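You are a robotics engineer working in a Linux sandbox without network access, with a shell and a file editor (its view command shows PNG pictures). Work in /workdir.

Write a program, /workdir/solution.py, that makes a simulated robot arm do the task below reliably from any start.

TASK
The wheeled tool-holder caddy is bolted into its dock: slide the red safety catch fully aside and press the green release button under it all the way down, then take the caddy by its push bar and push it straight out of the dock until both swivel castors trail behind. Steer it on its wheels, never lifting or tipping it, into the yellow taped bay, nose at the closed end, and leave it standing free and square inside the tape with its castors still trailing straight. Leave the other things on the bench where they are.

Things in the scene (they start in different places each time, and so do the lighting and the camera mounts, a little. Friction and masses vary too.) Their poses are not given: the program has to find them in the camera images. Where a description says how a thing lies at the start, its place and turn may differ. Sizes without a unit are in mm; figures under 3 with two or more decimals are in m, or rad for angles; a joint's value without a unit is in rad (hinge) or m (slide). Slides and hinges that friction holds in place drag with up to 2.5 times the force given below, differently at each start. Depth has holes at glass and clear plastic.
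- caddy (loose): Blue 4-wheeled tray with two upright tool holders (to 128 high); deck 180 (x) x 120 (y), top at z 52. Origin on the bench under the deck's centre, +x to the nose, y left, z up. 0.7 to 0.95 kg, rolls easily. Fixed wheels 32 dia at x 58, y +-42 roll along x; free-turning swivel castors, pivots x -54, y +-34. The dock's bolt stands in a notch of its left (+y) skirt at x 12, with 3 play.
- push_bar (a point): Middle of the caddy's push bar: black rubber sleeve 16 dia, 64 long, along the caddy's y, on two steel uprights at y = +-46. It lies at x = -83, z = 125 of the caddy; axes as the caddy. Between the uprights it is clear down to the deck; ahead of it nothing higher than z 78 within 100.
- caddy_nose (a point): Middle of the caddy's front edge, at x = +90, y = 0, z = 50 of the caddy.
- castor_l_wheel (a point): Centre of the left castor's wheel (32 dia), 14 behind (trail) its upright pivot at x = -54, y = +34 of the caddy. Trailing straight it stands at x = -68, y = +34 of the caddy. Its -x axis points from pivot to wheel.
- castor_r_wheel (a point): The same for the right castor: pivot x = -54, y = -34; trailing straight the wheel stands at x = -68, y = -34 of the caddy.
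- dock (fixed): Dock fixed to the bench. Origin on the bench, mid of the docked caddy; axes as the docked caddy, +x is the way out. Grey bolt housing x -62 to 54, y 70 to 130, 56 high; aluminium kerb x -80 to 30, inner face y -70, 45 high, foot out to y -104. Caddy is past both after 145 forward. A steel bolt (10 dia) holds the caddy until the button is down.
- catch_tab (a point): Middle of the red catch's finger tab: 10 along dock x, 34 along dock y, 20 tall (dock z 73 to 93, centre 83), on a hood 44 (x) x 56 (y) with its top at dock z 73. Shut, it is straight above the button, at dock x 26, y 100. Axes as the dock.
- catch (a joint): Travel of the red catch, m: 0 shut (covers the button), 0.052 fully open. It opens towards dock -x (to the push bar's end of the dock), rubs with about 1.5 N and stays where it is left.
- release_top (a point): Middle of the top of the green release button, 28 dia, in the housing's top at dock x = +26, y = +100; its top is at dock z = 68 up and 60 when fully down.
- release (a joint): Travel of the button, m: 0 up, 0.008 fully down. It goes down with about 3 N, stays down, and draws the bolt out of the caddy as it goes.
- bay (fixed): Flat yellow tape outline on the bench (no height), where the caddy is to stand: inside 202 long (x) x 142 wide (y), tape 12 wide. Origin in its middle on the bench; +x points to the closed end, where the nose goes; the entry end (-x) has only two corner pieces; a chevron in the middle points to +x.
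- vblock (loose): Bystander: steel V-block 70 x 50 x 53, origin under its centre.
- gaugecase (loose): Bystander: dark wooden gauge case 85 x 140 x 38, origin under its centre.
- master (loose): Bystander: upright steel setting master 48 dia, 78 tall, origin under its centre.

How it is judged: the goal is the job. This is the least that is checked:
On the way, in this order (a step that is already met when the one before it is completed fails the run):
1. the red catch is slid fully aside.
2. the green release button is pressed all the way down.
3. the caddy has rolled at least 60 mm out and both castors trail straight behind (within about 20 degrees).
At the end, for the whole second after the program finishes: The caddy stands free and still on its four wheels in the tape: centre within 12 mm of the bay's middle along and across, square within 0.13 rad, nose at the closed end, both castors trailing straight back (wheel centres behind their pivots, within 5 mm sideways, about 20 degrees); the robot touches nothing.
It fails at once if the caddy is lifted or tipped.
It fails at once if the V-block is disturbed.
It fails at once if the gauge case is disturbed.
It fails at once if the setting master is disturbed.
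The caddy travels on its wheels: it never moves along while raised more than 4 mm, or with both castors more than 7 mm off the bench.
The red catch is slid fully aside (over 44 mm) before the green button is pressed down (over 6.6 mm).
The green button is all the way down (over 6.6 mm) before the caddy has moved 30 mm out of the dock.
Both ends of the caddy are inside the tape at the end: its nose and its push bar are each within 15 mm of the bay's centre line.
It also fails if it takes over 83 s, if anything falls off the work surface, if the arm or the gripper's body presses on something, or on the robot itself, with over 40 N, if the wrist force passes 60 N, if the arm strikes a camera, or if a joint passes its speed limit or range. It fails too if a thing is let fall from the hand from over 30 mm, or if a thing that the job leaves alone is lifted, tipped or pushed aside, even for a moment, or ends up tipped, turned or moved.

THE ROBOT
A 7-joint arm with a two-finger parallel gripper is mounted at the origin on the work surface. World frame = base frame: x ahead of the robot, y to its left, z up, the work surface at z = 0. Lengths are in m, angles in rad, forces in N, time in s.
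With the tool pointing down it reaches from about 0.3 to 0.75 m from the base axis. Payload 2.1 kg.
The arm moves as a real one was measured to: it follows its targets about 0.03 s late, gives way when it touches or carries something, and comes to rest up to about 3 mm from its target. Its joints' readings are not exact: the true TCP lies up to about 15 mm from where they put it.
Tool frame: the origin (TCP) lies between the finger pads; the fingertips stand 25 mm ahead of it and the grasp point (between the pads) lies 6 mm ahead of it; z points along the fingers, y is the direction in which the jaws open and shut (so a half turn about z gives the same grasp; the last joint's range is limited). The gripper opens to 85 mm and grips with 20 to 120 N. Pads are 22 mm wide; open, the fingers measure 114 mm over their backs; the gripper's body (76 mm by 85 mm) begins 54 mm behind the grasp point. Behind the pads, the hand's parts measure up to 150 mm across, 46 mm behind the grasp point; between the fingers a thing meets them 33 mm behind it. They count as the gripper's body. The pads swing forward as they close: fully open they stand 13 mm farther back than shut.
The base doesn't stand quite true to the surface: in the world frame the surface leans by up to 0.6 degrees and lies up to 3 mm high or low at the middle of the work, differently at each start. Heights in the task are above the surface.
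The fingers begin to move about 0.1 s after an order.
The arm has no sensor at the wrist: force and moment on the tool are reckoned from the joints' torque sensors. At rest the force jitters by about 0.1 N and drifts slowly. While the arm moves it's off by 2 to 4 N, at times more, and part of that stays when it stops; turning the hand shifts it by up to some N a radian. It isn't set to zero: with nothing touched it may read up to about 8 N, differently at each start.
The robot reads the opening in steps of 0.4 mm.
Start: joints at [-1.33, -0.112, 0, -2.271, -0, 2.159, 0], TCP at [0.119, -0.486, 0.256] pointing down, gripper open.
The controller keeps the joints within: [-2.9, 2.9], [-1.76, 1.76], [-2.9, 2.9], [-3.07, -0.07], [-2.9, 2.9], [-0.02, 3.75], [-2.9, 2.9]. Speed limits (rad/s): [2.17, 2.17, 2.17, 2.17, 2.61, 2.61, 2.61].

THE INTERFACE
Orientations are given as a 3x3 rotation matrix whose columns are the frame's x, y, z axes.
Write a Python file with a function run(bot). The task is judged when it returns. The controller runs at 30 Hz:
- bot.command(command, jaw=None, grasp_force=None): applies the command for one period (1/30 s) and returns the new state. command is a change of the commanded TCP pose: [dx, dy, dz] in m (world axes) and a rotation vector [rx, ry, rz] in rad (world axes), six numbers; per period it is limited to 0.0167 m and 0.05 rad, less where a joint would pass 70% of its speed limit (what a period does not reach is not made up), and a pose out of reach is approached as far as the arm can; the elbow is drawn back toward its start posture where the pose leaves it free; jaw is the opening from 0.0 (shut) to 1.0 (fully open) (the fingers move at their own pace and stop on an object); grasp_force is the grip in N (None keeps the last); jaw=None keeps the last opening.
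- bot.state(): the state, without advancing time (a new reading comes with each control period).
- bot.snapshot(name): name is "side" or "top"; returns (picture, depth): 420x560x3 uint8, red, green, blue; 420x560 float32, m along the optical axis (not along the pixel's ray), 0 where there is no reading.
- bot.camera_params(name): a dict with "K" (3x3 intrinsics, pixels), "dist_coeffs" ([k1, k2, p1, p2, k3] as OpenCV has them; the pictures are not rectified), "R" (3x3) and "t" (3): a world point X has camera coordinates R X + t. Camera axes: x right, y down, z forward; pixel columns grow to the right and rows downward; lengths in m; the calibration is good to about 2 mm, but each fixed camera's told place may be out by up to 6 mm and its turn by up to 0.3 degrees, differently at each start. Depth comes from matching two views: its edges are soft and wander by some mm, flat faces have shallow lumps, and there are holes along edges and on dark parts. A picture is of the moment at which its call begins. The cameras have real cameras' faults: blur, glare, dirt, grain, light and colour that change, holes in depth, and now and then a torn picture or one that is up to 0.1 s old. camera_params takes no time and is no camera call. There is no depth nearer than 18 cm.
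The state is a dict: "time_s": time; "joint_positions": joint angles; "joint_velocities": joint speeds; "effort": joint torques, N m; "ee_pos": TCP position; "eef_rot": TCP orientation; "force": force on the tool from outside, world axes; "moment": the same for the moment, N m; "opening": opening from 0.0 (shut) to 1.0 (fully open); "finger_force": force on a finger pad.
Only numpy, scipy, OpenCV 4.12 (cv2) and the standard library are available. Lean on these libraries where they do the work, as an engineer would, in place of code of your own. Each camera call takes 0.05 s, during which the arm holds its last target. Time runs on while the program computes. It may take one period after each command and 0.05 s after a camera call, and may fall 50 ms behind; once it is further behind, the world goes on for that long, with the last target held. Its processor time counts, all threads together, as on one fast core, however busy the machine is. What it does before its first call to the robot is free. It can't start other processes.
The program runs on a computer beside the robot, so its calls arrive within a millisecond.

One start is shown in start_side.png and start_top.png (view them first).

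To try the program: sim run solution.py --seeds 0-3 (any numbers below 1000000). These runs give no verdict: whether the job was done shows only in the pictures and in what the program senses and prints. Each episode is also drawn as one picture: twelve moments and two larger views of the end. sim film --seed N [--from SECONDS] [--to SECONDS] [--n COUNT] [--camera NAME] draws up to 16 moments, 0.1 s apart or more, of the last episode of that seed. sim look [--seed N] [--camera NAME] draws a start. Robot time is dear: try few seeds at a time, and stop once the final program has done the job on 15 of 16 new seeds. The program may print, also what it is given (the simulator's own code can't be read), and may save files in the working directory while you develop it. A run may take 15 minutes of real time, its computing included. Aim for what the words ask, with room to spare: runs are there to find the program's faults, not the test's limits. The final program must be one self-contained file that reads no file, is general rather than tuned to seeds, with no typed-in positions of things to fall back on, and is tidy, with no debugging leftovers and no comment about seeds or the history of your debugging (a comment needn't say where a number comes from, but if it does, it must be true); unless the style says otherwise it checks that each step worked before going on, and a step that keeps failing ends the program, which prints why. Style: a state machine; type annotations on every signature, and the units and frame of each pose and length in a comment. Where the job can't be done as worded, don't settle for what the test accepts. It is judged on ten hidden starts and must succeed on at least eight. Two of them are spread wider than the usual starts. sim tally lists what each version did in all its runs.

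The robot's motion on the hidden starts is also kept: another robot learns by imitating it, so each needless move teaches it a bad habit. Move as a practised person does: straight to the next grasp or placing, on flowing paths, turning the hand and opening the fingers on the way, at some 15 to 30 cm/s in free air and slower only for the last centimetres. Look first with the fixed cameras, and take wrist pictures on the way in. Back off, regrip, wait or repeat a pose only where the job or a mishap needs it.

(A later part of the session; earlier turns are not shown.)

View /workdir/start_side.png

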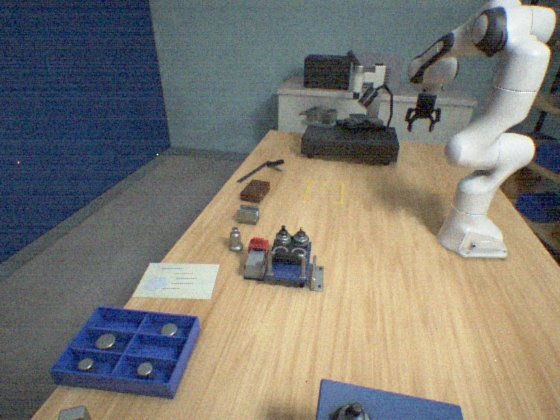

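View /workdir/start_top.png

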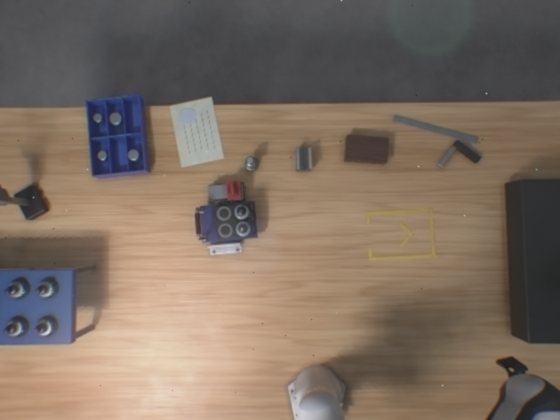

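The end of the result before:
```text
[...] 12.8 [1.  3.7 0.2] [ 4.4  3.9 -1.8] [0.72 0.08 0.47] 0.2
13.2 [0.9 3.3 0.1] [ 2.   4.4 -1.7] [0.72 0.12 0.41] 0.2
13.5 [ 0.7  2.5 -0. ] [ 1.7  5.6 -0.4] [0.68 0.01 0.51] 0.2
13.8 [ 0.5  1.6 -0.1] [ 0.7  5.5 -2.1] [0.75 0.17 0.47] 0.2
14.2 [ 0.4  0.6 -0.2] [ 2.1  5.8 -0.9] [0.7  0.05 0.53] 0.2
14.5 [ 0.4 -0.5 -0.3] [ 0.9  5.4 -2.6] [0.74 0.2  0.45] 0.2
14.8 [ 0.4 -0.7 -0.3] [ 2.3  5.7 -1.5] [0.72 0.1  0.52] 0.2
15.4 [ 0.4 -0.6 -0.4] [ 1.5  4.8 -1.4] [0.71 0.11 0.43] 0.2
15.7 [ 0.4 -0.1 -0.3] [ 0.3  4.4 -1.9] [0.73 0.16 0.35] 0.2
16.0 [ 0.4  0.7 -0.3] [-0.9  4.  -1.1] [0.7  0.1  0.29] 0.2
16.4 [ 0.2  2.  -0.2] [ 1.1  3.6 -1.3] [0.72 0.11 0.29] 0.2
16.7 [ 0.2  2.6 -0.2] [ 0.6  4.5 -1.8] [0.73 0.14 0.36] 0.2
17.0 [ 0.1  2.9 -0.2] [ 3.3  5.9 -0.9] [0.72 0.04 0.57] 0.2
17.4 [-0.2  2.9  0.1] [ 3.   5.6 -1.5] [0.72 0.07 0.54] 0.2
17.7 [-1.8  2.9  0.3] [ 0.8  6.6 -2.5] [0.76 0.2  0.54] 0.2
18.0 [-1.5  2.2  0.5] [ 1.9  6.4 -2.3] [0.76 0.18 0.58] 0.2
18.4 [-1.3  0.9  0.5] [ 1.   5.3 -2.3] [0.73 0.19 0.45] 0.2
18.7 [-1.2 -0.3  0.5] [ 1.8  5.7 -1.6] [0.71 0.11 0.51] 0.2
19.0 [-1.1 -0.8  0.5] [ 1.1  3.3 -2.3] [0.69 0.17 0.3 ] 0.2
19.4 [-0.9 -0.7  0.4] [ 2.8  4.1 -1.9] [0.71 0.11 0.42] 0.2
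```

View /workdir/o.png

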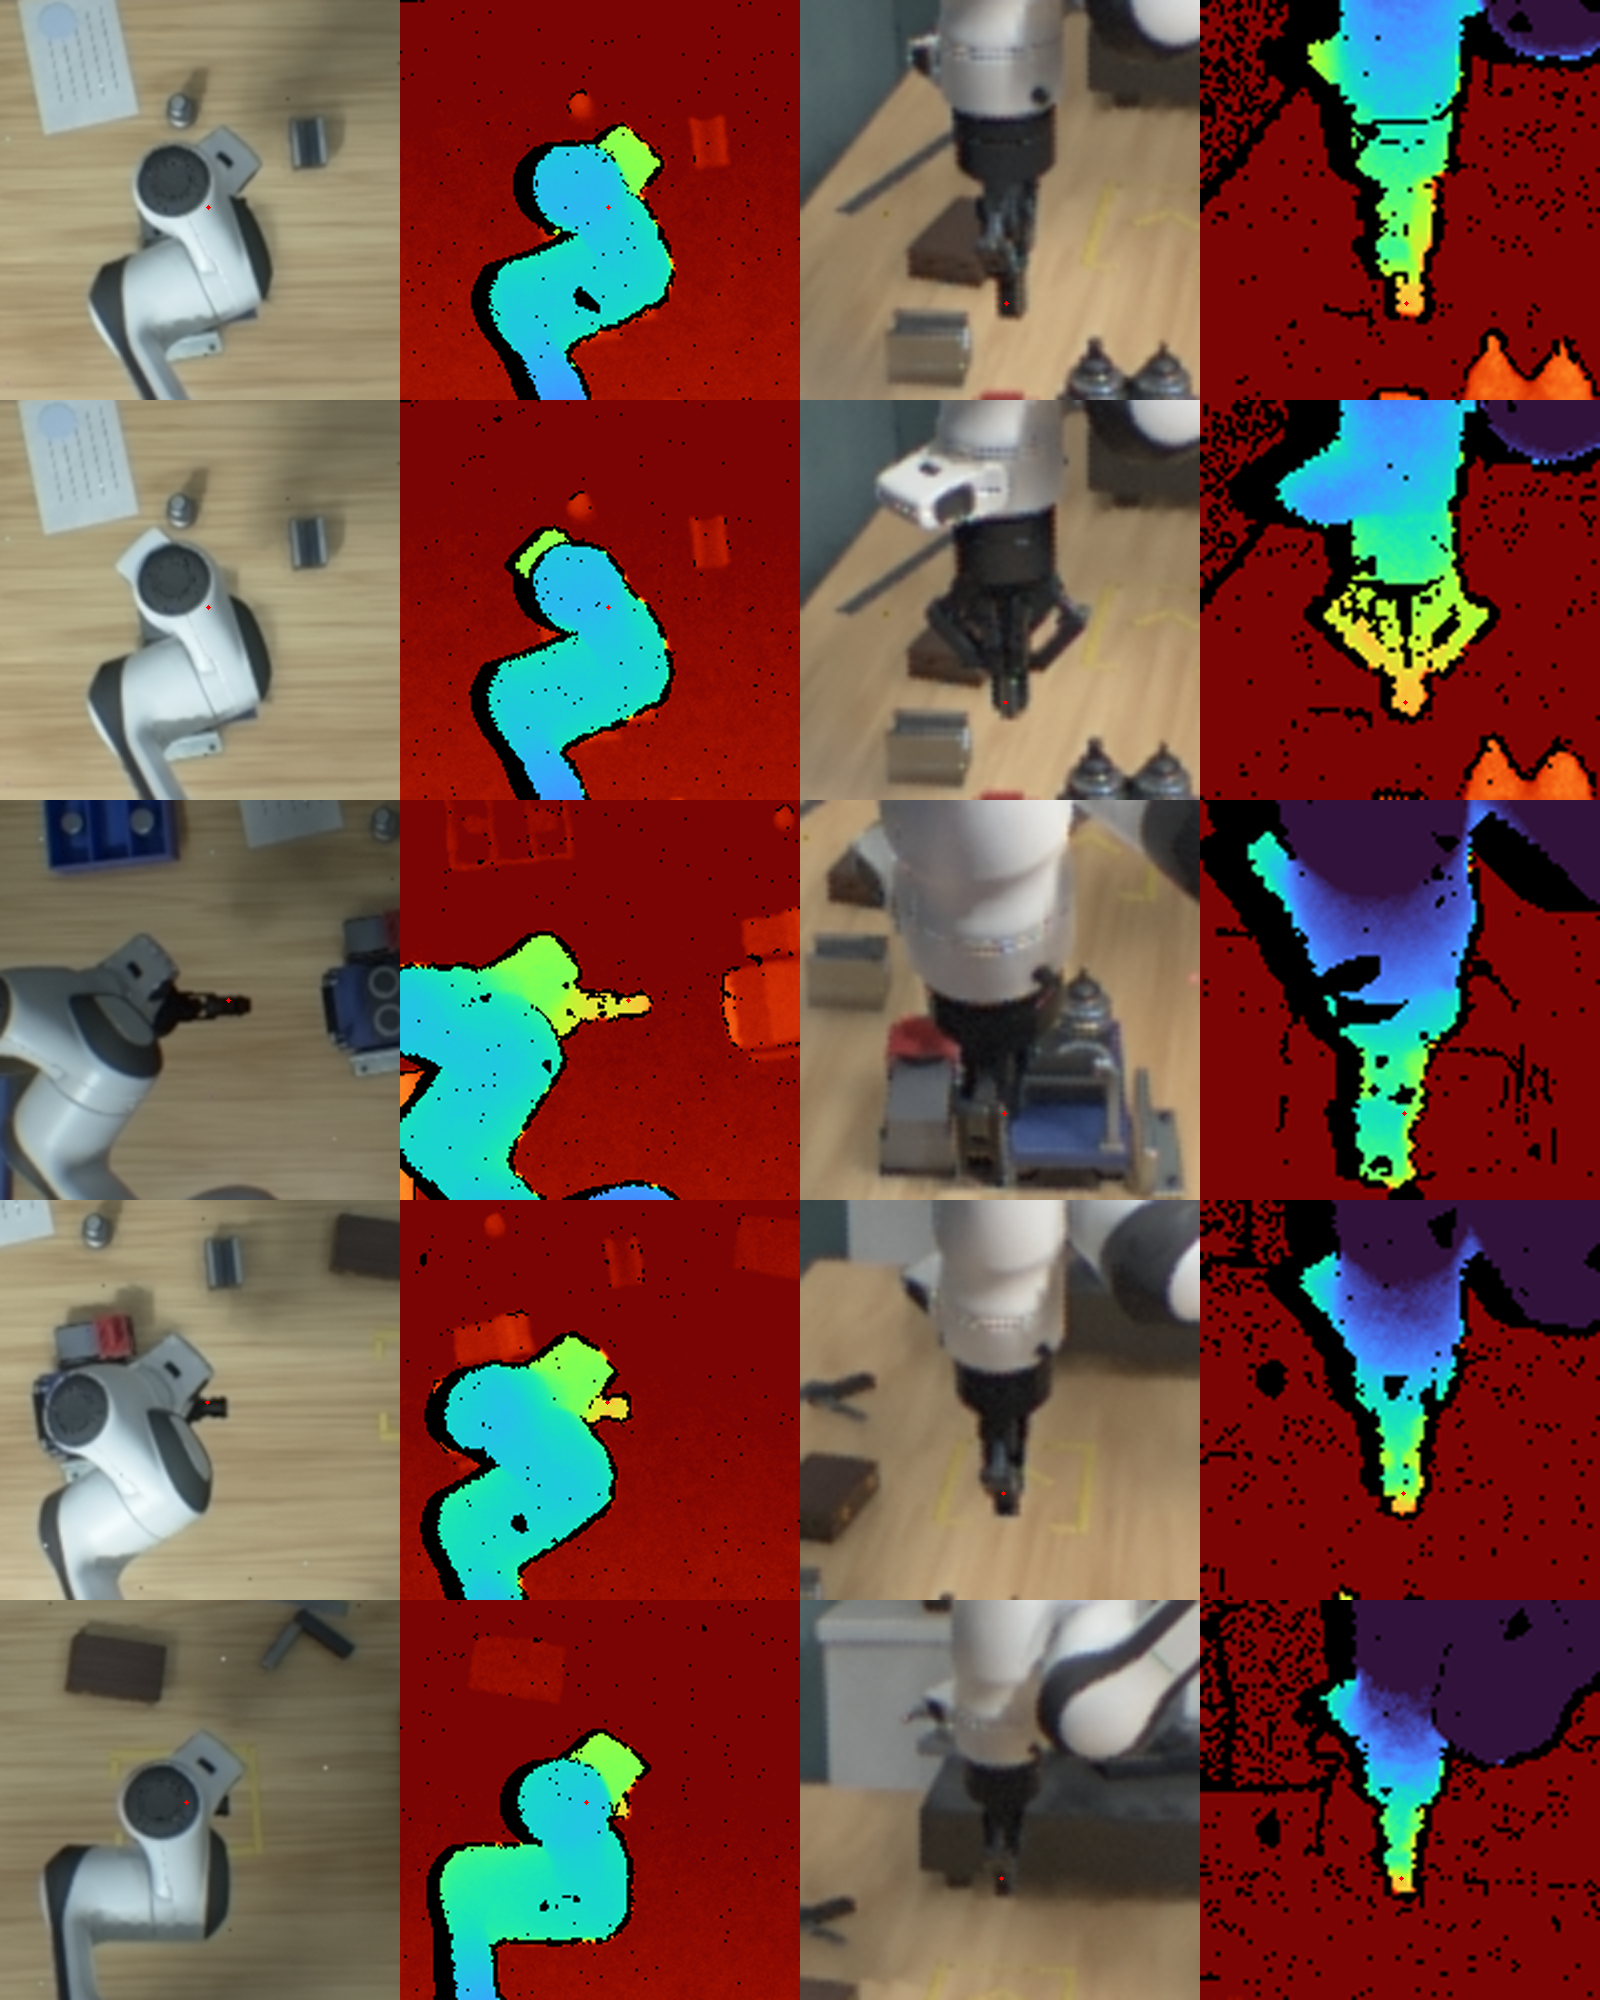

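```bash
cd /workdir; cat > v2.py <<'E'
import pickle,cv2,numpy as np
from scipy.optimize import minimize
from scipy.ndimage import map_coordinates as mc
def proj(p,X):
    return cv2.projectPoints(np.array(X,float).reshape(-1,3),cv2.Rodrigues(p['R'])[0],p['t'],p['K'],p['dist_coeffs'])[0].reshape(-1,2)
def cloud(p,D):
    u,v=np.meshgrid(np.arange(560),np.arange(420))
    n=cv2.undistortPoints(np.stack([u,v],-1).reshape(-1,1,2).astype(np.float32),p['K'],p['dist_coeffs']).reshape(420,560,2)
    return (np.dstack([n*D[...,None],D])-p['t'])@p['R']
out=[];out2=[]
for i in range(10):
    d=pickle.load(open(f'data/s{i}.pkl','rb'))
    pl=[]
    for c in ('top','side'):
        Ds=np.array([b for a,b in d[c]]); D=np.median(Ds,0); P=cloud(d[c+'p'],D)
        m=(Ds.min(0)>0)&(abs(P[...,0]-.5)<.25)&(abs(P[...,1])<.5)&(abs(P[...,2])<.025)
        Q=P[m]; A=np.c_[Q[:,0]-.5,Q[:,1],np.ones(len(Q))]; k=np.ones(len(Q),bool)
        for _ in range(3): w=np.linalg.lstsq(A[k],Q[k,2],rcond=None)[0]; r=Q[:,2]-A@w; k=abs(r)<.005
        print(i,c,np.round(w*1e3,1),'res',np.round(r[k].std()*1e3,2),'temporal',np.round(np.median(Ds.std(0)[m])*1e3,2),end=' | ')
        if c=='top':
            Z=P[...,2]-(w[0]*(P[...,0]-.5)+w[1]*P[...,1]+w[2])
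            out2.append(cv2.applyColorMap(np.clip(128+Z/.008*128,0,255).astype(np.uint8),cv2.COLORMAP_TURBO)[110:330,130:480])
    print()
    I=np.log(np.mean([a for a,b in d['top'][:3]],0)+8).astype(np.float32)
    f=I[...,1]-.5*I[...,2]-.5*I[...,0]
    f2=I[...,1]*.7+.3*I[...,0]-I[...,2]
    r=[]
    for g in (f,f2):
        g=g-cv2.blur(g,(21,21)); r.append(np.clip(128+g*600,0,255).astype(np.uint8)[160:300,320:470])
    out.append(cv2.resize(np.hstack(r),None,fx=2,fy=2))
cv2.imwrite('o.png',np.vstack([np.hstack(out[k:k+2]) for k in range(0,10,2)]))
cv2.imwrite('o2.png',np.vstack([np.hstack(out2[k:k+3]) for k in range(0,9,3)]))
E
python3 v2.py
```

View /workdir/o.png

View /workdir/o2.png

```text
0 top [-0.9  7.5  2.7] res 1.72 temporal 2.74 | 0 side [-3.1  7.8 -4.3] res 1.49 temporal 2.78 | 
1 top [-9.9  4.8 -3.1] res 1.77 temporal 2.86 | 1 side [-11.6  -2.   -0. ] res 1.54 temporal 2.84 | 
2 top [ 9.3 -0.6  1. ] res 1.8 temporal 2.85 | 2 side [10.4 -2.2 -0.9] res 1.47 temporal 2.83 | 
3 top [ 4.3  7.6 -2. ] res 1.81 temporal 2.87 | 3 side [ 6.   9.1 -6.3] res 1.62 temporal 3.11 | 
4 top [-8.5 -1.8 -2.1] res 1.8 temporal 2.85 | 4 side [-8.7  0.5 -3.7] res 1.6 temporal 3.04 | 
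5 top [-1.1  9.3  0.8] res 1.74 temporal 2.8 | 5 side [ 0.4 11.2 -4.8] res 1.48 temporal 2.87 | 
6 top [-6.8 -2.8  2.7] res 1.77 temporal 2.8 | 6 side [-3.2  0.8  6.1] res 1.55 temporal 2.81 | 
7 top [ 8.2  7.4 -0.1] res 1.73 temporal 2.77 | 7 side [4.4 7.7 0.6] res 1.55 temporal 2.85 | 
8 top [-3.4 -0.5  3.1] res 1.8 temporal 2.82 | 8 side [-5.5 -2.8  3. ] res 1.57 temporal 2.87 | 
9 top [-6.1 -3.6  0.8] res 1.79 temporal 2.85 | 9 side [-8.2  1.2 -8.6] res 1.6 temporal 3.02 |
```

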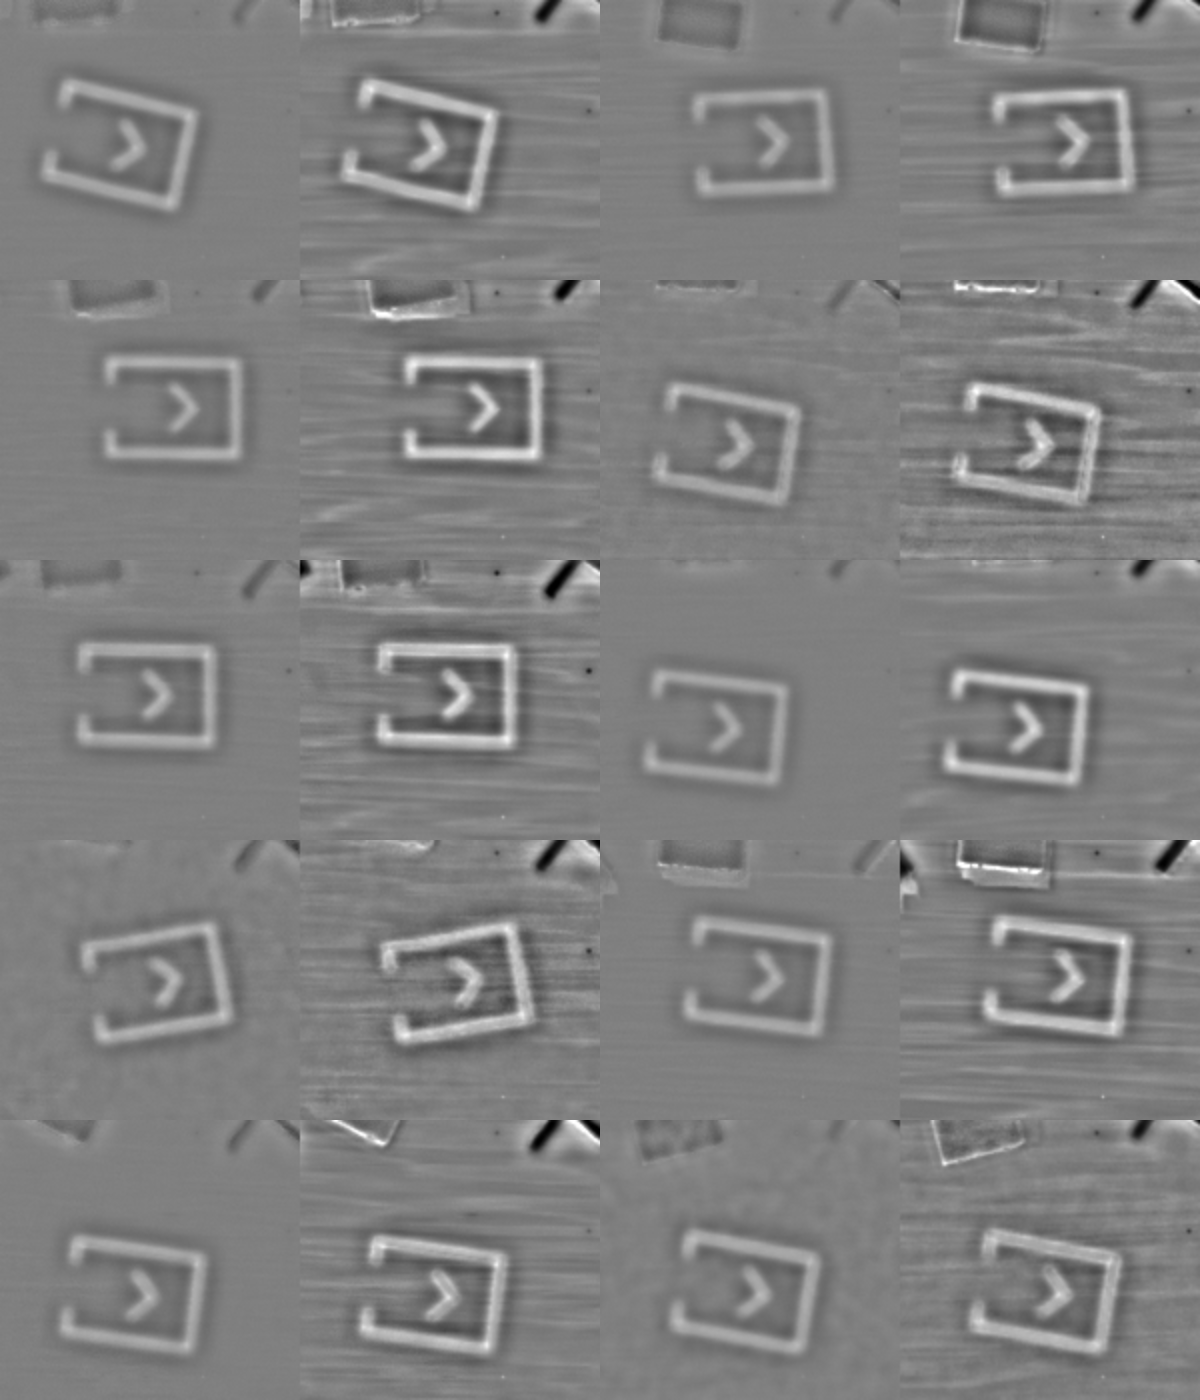

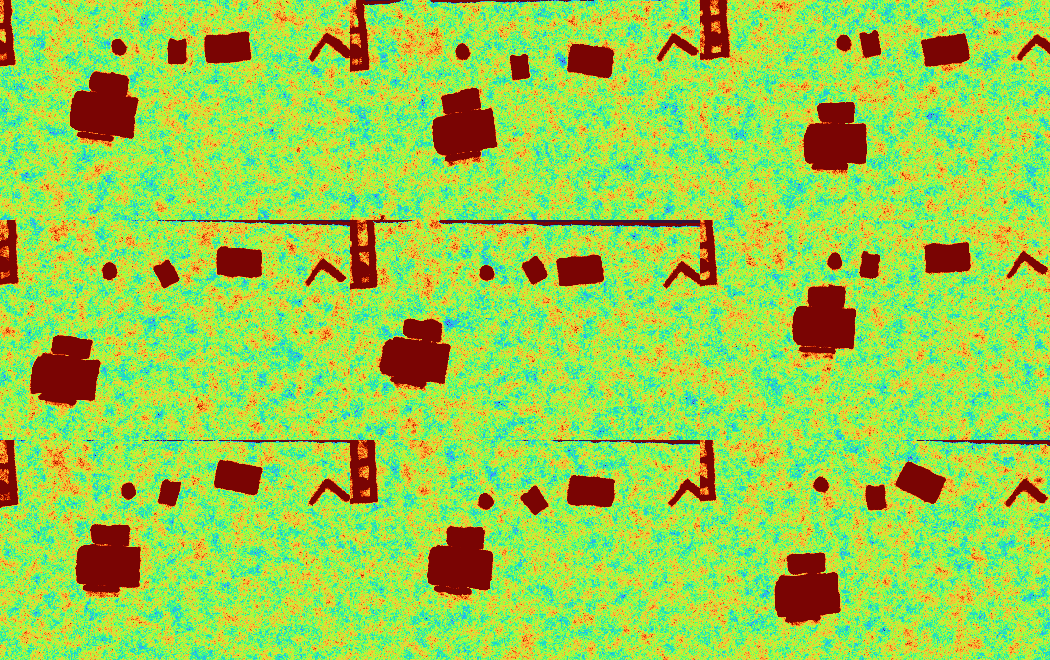

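```bash
cd /workdir; cat > per.py <<'E'
import numpy as np, cv2, pickle
from scipy.spatial.transform import Rotation
def rz(a): return Rotation.from_euler('z',a).as_matrix()
class Camera:
    def __init__(s,p):
        s.K,s.dist,s.R,s.t=[np.array(p[k],float) for k in ('K','dist_coeffs','R','t')]
        u,v=np.meshgrid(np.arange(560.),np.arange(420.))
        n=cv2.undistortPoints(np.dstack([u,v]).reshape(-1,1,2),s.K,s.dist).reshape(420,560,2)
        s.rays=np.dstack([n,np.ones((420,560))])
    @property
    def C(s): return -s.R.T@s.t
    def cloud(s,D): return (s.rays*D[...,None]-s.t)@s.R
    def project(s,X):
        c=X@s.R.T+s.t; n=c[...,:2]/c[...,2:]; r=(n*n).sum(-1,keepdims=True)
        k1,k2,p1,p2,k3=s.dist
        return n*(1+r*(k1+r*(k2+r*k3)))*np.diag(s.K)[:2]+s.K[:2,2]
    def level(s,D):
        P=s.cloud(D); Q=P[(D>0)&(abs(P[...,0]-.5)<.25)&(abs(P[...,1])<.5)&(abs(P[...,2])<.025)]
        A=np.c_[Q[:,0]-.5,Q[:,1],np.ones(len(Q))]; k=np.ones(len(Q),bool)
        for _ in range(3): w=np.linalg.lstsq(A[k],Q[k,2],rcond=None)[0]; k=abs(Q[:,2]-A@w)<.005
        L=Rotation.from_rotvec([w[1],-w[0],0]).as_matrix(); o=np.array([.5,0,w[2]])-L@[.5,0,0]
        s.t=s.t+s.R@o; s.R=s.R@L
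        return w
def box(x0,x1,y0,y1): return np.array([[x0,y0],[x1,y0],[x1,y1],[x0,y1]])*1e-3
def disc(x,y,r): a=np.arange(20)*np.pi/10; return np.c_[x+r*np.cos(a),y+r*np.sin(a)]*1e-3
RES=.002;N=160
def ortho(cam,img,pose,z,res=RES,n=N):
    g=(np.arange(n)-(n-1)/2)*res; x,y=np.meshgrid(g,g)
    X=np.dstack([x,y,x*0+z])@rz(pose[2]).T+[pose[0],pose[1],0]
    return cv2.remap(img,cam.project(X).astype(np.float32),None,cv2.INTER_LINEAR)
def render(cam,parts,pose,z,bg=0,res=RES,n=N):
    C=(cam.C-[pose[0],pose[1],0])@rz(pose[2]); im=np.full((n*3,n*3),bg,np.float32)
    def px(o,h): return np.round((((C[:2]+(o-C[:2])*(C[2]-z)/(C[2]-h))/res*3)+(3*n-1)/2)*16).astype(np.int32)
    for o,z0,z1,vs,vt in parts:
        cv2.fillConvexPoly(im,cv2.convexHull(np.vstack([px(o,z0*1e-3),px(o,z1*1e-3)])),vs,8,4)
        cv2.fillConvexPoly(im,px(o,z1*1e-3),vt,8,4)
    return cv2.resize(im,(n,n),interpolation=cv2.INTER_AREA)
def ecc(T,I,mask,pose):
    W=np.eye(2,3,dtype=np.float32)
    c,W=cv2.findTransformECC(T,I,W,cv2.MOTION_EUCLIDEAN,(3,30,1e-4),mask,5)
    m=np.full(2,(N-1)/2); d=(W[:,:2]@m+W[:,2]-m)*RES
    return np.r_[pose[:2]+rz(pose[2])[:2,:2]@d,pose[2]+np.arctan2(W[1,0],W[0,0])],c
def hm(cam,D):
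    Z=cam.cloud(D)[...,2].astype(np.float32); v=(D>0).astype(np.float32)
    f=cv2.GaussianBlur(Z*v,(0,0),1.5)/(cv2.GaussianBlur(v,(0,0),1.5)+1e-6)
    return np.where(D>0,Z,f).astype(np.float32)
def meddepth(Ds):
    Ds=np.array(Ds); n=(Ds>0).sum(0); return (Ds.sum(0)/np.maximum(n,1)).astype(np.float32)
E
cat > v3.py <<'E'
from per import *
P=[(box(-80,30,-78,-70),0,45),(box(-90,90,-60,60),25,52),(box(-62,54,70,130),0,56),(box(4,48,72,128),56,73),(box(-35,82,-56,56),52,77),(disc(50,27,14),77,110),(disc(50,-27,14),77,110),(box(-91,-75,-48,48),117,131)]
parts=[(o,a,b,(a+b)/2e3,b/1e3) for o,a,b in P]
acc=[];poses=[]
for i in range(10):
    d=pickle.load(open(f'data/s{i}.pkl','rb')); cam=Camera(d['topp']); D=meddepth([b for a,b in d['top']]); cam.level(D); Z=hm(cam,D)
    X=cam.cloud(D); m=(Z>.06)&(Z<.14)&(abs(X[...,0]-.53)<.14)&(abs(X[...,1]-.3)<.2)&(D>0)
    pose=np.r_[X[m].mean(0)[:2],-np.pi/2]
    for k in range(4): pose,c=ecc(cv2.GaussianBlur(render(cam,parts,pose,.075),(0,0),1.5),ortho(cam,Z,pose,.075),None,pose)
    print(i,pose.round(4),c); poses.append(pose)
    I=np.mean([a for a,b in d['top']],0).astype(np.float32)
    acc.append([ortho(cam,I,pose,.077,.0004,700)[...,::-1],ortho(cam,Z,pose,.077,.0004,700)])
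pickle.dump(poses,open('data/poses.pkl','wb'))
a=np.clip(np.mean([x[0] for x in acc],0)*1.4,0,255).astype(np.uint8); z=cv2.applyColorMap((np.mean([x[1] for x in acc],0)/.135*255).clip(0,255).astype(np.uint8),cv2.COLORMAP_TURBO)
for im in (a,z):
    for k in range(0,700,50): im[k,::4]=255; im[::4,k]=255
cv2.imwrite('o.png',np.hstack([a,z]))
zz=np.mean([x[1] for x in acc],0); print((zz[350+67,100:620:10]*1e3).round()); print((zz[150:560:10,350]*1e3).round())
E
python3 v3.py
```

View /workdir/o.png

```text
0 [ 0.5553  0.2504 -1.7107] 0.9864184340341237
1 [ 0.4952  0.2348 -1.4317] 0.9853396674650754
2 [ 0.4367  0.1728 -1.5447] 0.9877271762669034
3 [ 0.4134  0.3713 -1.6991] 0.9820990533139337
4 [ 0.4683  0.3949 -1.7016] 0.9807053087298409
5 [ 0.5654  0.1904 -1.6446] 0.9850954490600845
6 [ 0.5165  0.2326 -1.5997] 0.9879058465078775
7 [ 0.502   0.2497 -1.6357] 0.983379444832697
8 [ 0.4173  0.2274 -1.4832] 0.9877380374349218
9 [ 0.4983  0.3038 -1.4812] 0.9831099677133751
[ 85. 121. 124. 107.  82.  64.  55.  52.  51.  52.  52.  52.  52.  52.
  53.  59.  70.  77.  79.  79.  79.  79.  78.  79.  79.  79.  79.  78.
  78.  78.  78.  82.  90.  99. 108. 116. 121. 122. 118. 113. 107.  99.
  93.  86.  78.  68.  55.  39.  19.   7.   1.  -0.]
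[12. 27. 37. 31. 18. 20. 39. 60. 73. 78. 79. 80. 80. 79. 79. 79. 79. 78.
 78. 78. 78. 78. 78. 79. 78. 78. 79. 80. 79. 78. 79. 78. 74. 64. 50. 31.
 16. 18. 31. 47. 55.]
```

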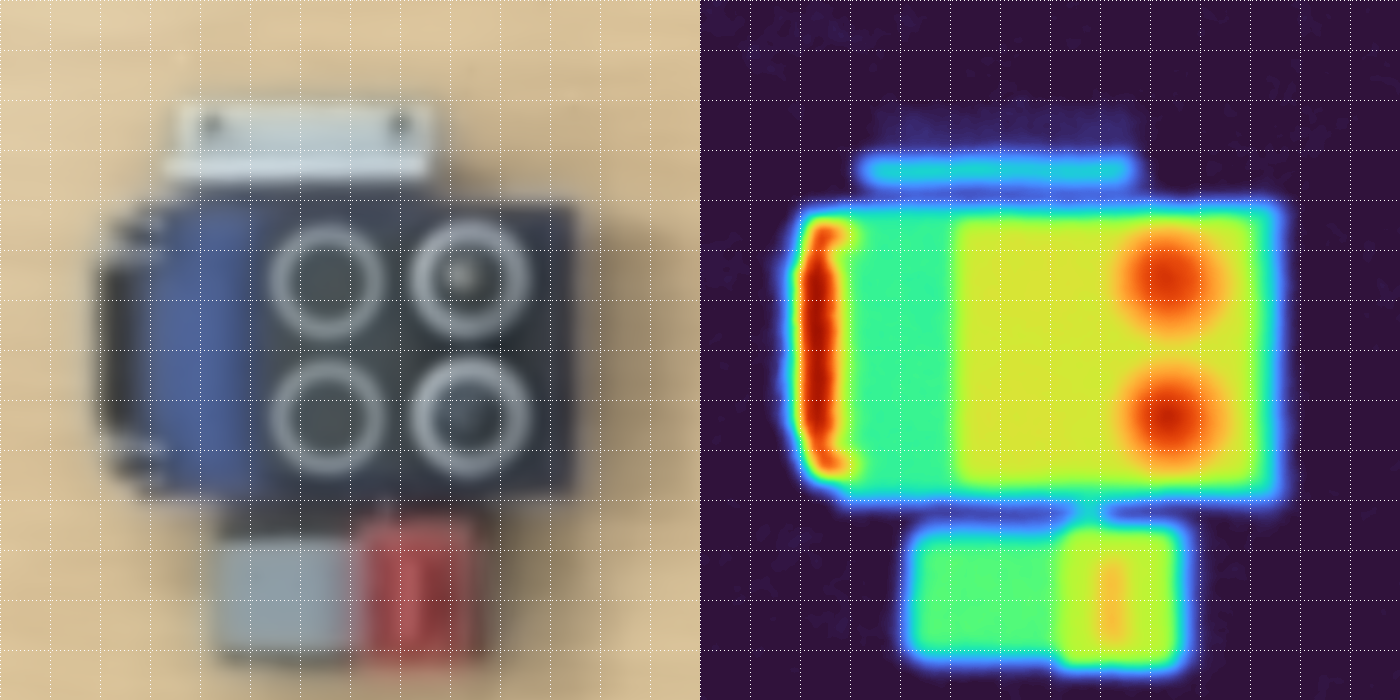

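```bash
cd /workdir; cat > v4.py <<'E'
from per import *
from scipy.optimize import least_squares
def model(q):
    x1,x2,y,zf,r1,r2,r3,r4=q
    P=[(box(-80,30,-104,-70),0,4,.8,.8),(box(-80,30,-77,-70),0,45,.7,.9),(box(-90,90,-60,60),25,52,.25,.3),(box(-62,54,70,130),0,56,.3,.6),(box(4,48,72,128),56,73,.3,.35),(box(21,31,83,117),73,93,.3,.35),(box(-40,82,-55,55),52,78,.22,.27)]
    for s in (-1,1):
        P+=[(disc(x1,s*y,r2),78,79,.6,.6),(disc(x1,s*y,r1),79,79,.3,.3),(disc(x2,s*y,r4),78,zf,.3,.7),(disc(x2,s*y,r3),zf,108,.33,.33),(disc(x2,s*y,7),108,128,.4,.4)]
    P+=[(box(-87,-79,-50,50),121,129,.5,.5),(box(-91,-75,-32,32),119,131,.2,.2)]
    return P
poses=pickle.load(open('data/poses.pkl','rb'))
S=[]
for i in range(10):
    d=pickle.load(open(f'data/s{i}.pkl','rb')); cam=Camera(d['topp']); D=meddepth([b for a,b in d['top'][:3]]); cam.level(D); Z=hm(cam,D)
    G=np.median([a.mean(2) for a,b in d['top'][:3]],0).astype(np.float32); S.append((cam,Z,G))
g=(np.arange(N)-(N-1)/2)*2; x,y=np.meshgrid(g,g)
def ev(q,show=False):
    P=model(q); ph=[(o,a,b,(a+b)/2e3,b/1e3) for o,a,b,_,_ in P]; out=[]
    for (cam,Z,G),pose in zip(S,poses):
        for k in range(2): pose,c=ecc(cv2.GaussianBlur(render(cam,ph,pose,.078),(0,0),1.8),ortho(cam,Z,pose,.078),None,pose)
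        r=[]
        for mask in (((x>-38)&(x<80)&(abs(y)<54)),((x>-100)&(x<100)&(abs(y)<135))):
            p=pose
            for k in range(2): p,c2=ecc(cv2.GaussianBlur(render(cam,P,p,.078,.65),(0,0),1),ortho(cam,G,p,.078),mask.astype(np.uint8),p)
            r+=list(rz(-pose[2])[:2,:2]@(p-pose)[:2]*1e3)+[(p-pose)[2]*1e3,c2*100]
        out.append([c*100]+r)
    out=np.array(out)
    if show: print(out.round(1))
    print(q,out.mean(0).round(1),out.std(0).round(1))
np.set_printoptions(suppress=True,linewidth=200)
ev([-8,50,27,92,17,23,16,24],True)
ev([-8,50,27,86,17,23,16,24])
ev([-8,50,27,98,17,23,16,24])
ev([-8,48,27,92,17,23,16,24])
ev([-8,50,28,92,17,23,16,24])
ev([-8,50,27,92,18,22,17,23])
log,shots,Pp=pickle.load(open('data/ex1.pkl','rb'))
cam=Camera(Pp['side']); ims=[]
for tag,s,im in shots[1:3]:
    im2=np.full((600,1200,3),255,np.uint8)
    for I,D in im['side']:
        X=(cam.cloud(D)[D>0]-s['ee_pos'])@s['eef_rot']*1e3; X=X[(abs(X[:,:2]).max(1)<90)&(X[:,2]>-240)&(X[:,2]<50)]
        for p in X:
            for k in (0,1): cv2.circle(im2,(int(300+600*k+p[k]*2),int(500+p[2]*2)),1,(0,0,0),-1)
    im2[::20,::3]=(0,0,255); im2[::3,::20]=(0,0,255); im2[500]=(255,0,0); im2[:,300::600]=(255,0,0); ims.append(im2)
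cv2.imwrite('o.png',np.vstack(ims))
E
python3 v4.py
```

View /workdir/o.png

```text
Traceback (most recent call last):
  File "/workdir/v4.py", line 30, in <module>
    ev([-8,50,27,92,17,23,16,24],True)
    ~~^^^^^^^^^^^^^^^^^^^^^^^^^^^^^^^^
  File "/workdir/v4.py", line 23, in ev
    for k in range(2): p,c2=ecc(cv2.GaussianBlur(render(cam,P,p,.078,.65),(0,0),1),ortho(cam,G,p,.078),mask.astype(np.uint8),p)
                            ~~~^^^^^^^^^^^^^^^^^^^^^^^^^^^^^^^^^^^^^^^^^^^^^^^^^^^^^^^^^^^^^^^^^^^^^^^^^^^^^^^^^^^^^^^^^^^^^^^^
  File "/workdir/per.py", line 40, in ecc
    c,W=cv2.findTransformECC(T,I,W,cv2.MOTION_EUCLIDEAN,(3,30,1e-4),mask,5)
        ~~~~~~~~~~~~~~~~~~~~^^^^^^^^^^^^^^^^^^^^^^^^^^^^^^^^^^^^^^^^^^^^^^^
cv2.error: OpenCV(4.12.0) /io/opencv/modules/video/src/ecc.cpp:589: error: (-7:Iterations do not converge) The algorithm stopped before its convergence. The correlation is going to be minimized. Images may be uncorrelated or non-overlapped in function 'findTransformECC'
```

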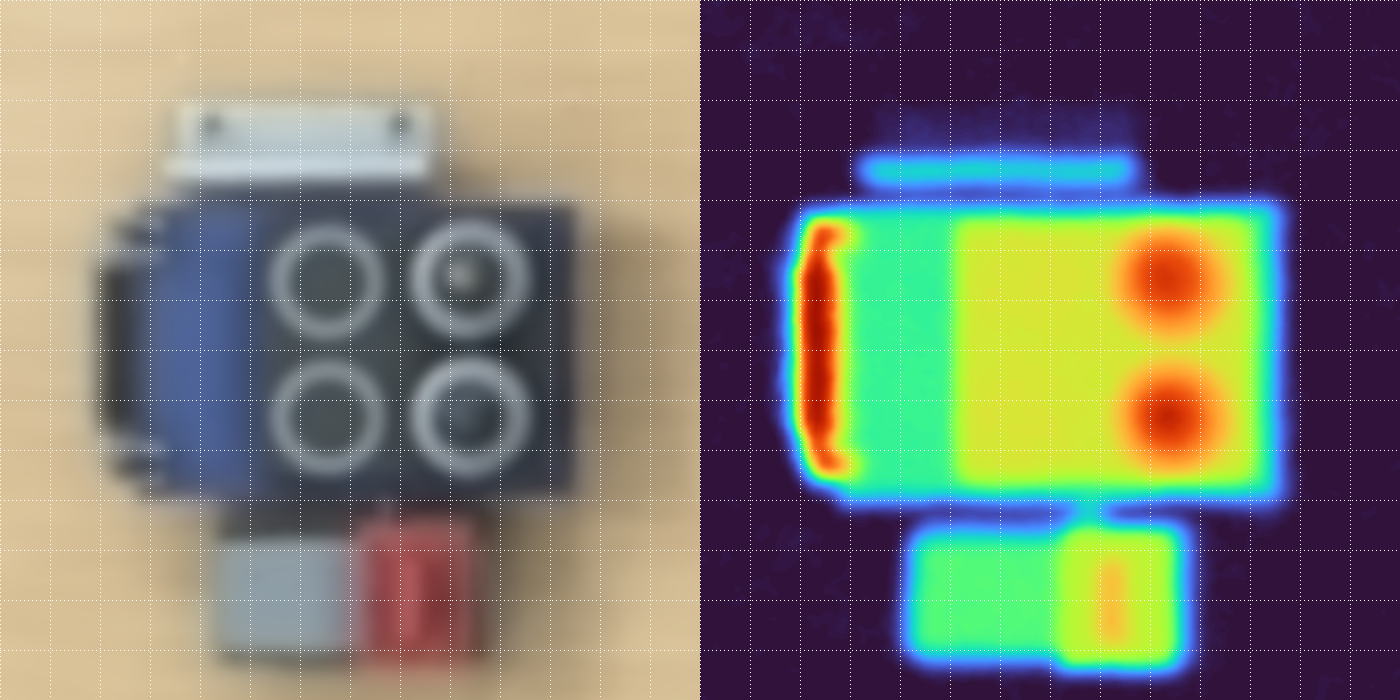

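```bash
cd /workdir; cat >> per.py <<'E'
def align(cam,img,parts,pose,z,mask,bg,blur):
    g=(np.arange(N)-(N-1)/2)*RES; x,y=np.meshgrid(g,g)
    T=cv2.GaussianBlur(render(cam,parts,pose,z,bg),(0,0),blur); ty,tx=np.gradient(T,RES)
    A=np.stack([T,T*0+1,-tx,-ty,tx*y-ty*x,x,y],-1)[mask]; pose=pose.copy(); w=np.ones(len(A))
    for k in range(8):
        I=ortho(cam,img,pose,z)[mask]
        B=A*w[:,None]; c=np.linalg.solve(B.T@A,B.T@I); r=I-A@c; w=1/(1+(r/(2.5*r.std()))**2)
        d=c[2:5]/c[0]; pose+=np.r_[rz(pose[2])[:2,:2]@d[:2],d[2]]
    return pose,np.corrcoef(A[:,0],I)[0,1]
E
sed -i 's/pose,c=ecc(.*$/pose,c=align(cam,Z,ph,pose,.078,(abs(x)<115)\&(abs(y)<145),0,1.8)/; s/p,c2=ecc(.*$/p,c2=align(cam,G,P,p,.078,mask,.65,1.2)/; s/range(2): p/range(1): p/' v4.py; python3 v4.py
```

View /workdir/o.png

```text
[[ 98.8  -0.2   0.2  -2.3  74.1   0.2  -1.   -1.6  78.9]
 [ 98.6  -0.1  -0.7  -5.1  70.2   0.6  -1.3   6.2  77.9]
 [ 98.7  -0.8  -0.2  -1.7  74.3   0.   -1.4  -6.4  66.6]
 [ 98.   -0.9  -0.    1.1  68.5   0.1  -1.4  -2.9  77.1]
 [ 98.    0.6  -1.9 -13.   70.4  -0.6  -2.2  -4.3  74.5]
 [ 98.6  -0.5  -1.   -5.4  60.2   0.3  -1.5  -4.   74.1]
 [ 98.7  -0.4  -0.2 -16.7  75.8  -0.5  -1.2   0.3  79.7]
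 [ 98.5  -1.1   0.9  -6.7  74.3  -1.   -0.2 -11.3  69.4]
 [ 98.8   0.1  -0.  -13.5  84.9  -0.2  -0.3   0.4  80.7]
 [ 98.2  -1.3  -0.3  -5.   70.3  -0.5  -1.   -7.1  74.2]]
[-8, 50, 27, 92, 17, 23, 16, 24] [98.5 -0.5 -0.3 -6.8 72.3 -0.2 -1.1 -3.1 75.3] [0.3 0.5 0.7 5.5 5.9 0.5 0.6 4.6 4.3]
[-8, 50, 27, 86, 17, 23, 16, 24] [98.4 -0.7 -0.4 -8.1 72.3 -0.3 -1.2 -3.9 75.4] [0.3 0.6 0.7 5.7 6.  0.5 0.6 4.7 4.3]
[-8, 50, 27, 98, 17, 23, 16, 24] [98.5 -0.2 -0.3 -5.7 71.9 -0.  -1.1 -2.3 75.2] [0.3 0.6 0.7 5.5 6.  0.4 0.6 4.7 4.3]
[-8, 48, 27, 92, 17, 23, 16, 24] [98.5  0.5 -0.3 -7.5 71.4  0.6 -1.2 -2.5 75.4] [0.3 0.5 0.7 5.6 5.3 0.4 0.6 4.1 4.1]
[-8, 50, 28, 92, 17, 23, 16, 24] [98.5 -0.4 -0.4 -7.8 71.6 -0.2 -1.2 -3.3 75.2] [0.3 0.5 0.7 5.2 6.1 0.5 0.6 4.3 4.3]
[-8, 50, 27, 92, 18, 22, 17, 23] [98.5 -0.5 -0.4 -7.5 71.7 -0.1 -1.3 -4.  75.7] [0.3 0.6 0.8 5.9 6.3 0.5 0.6 4.2 4.4]
```

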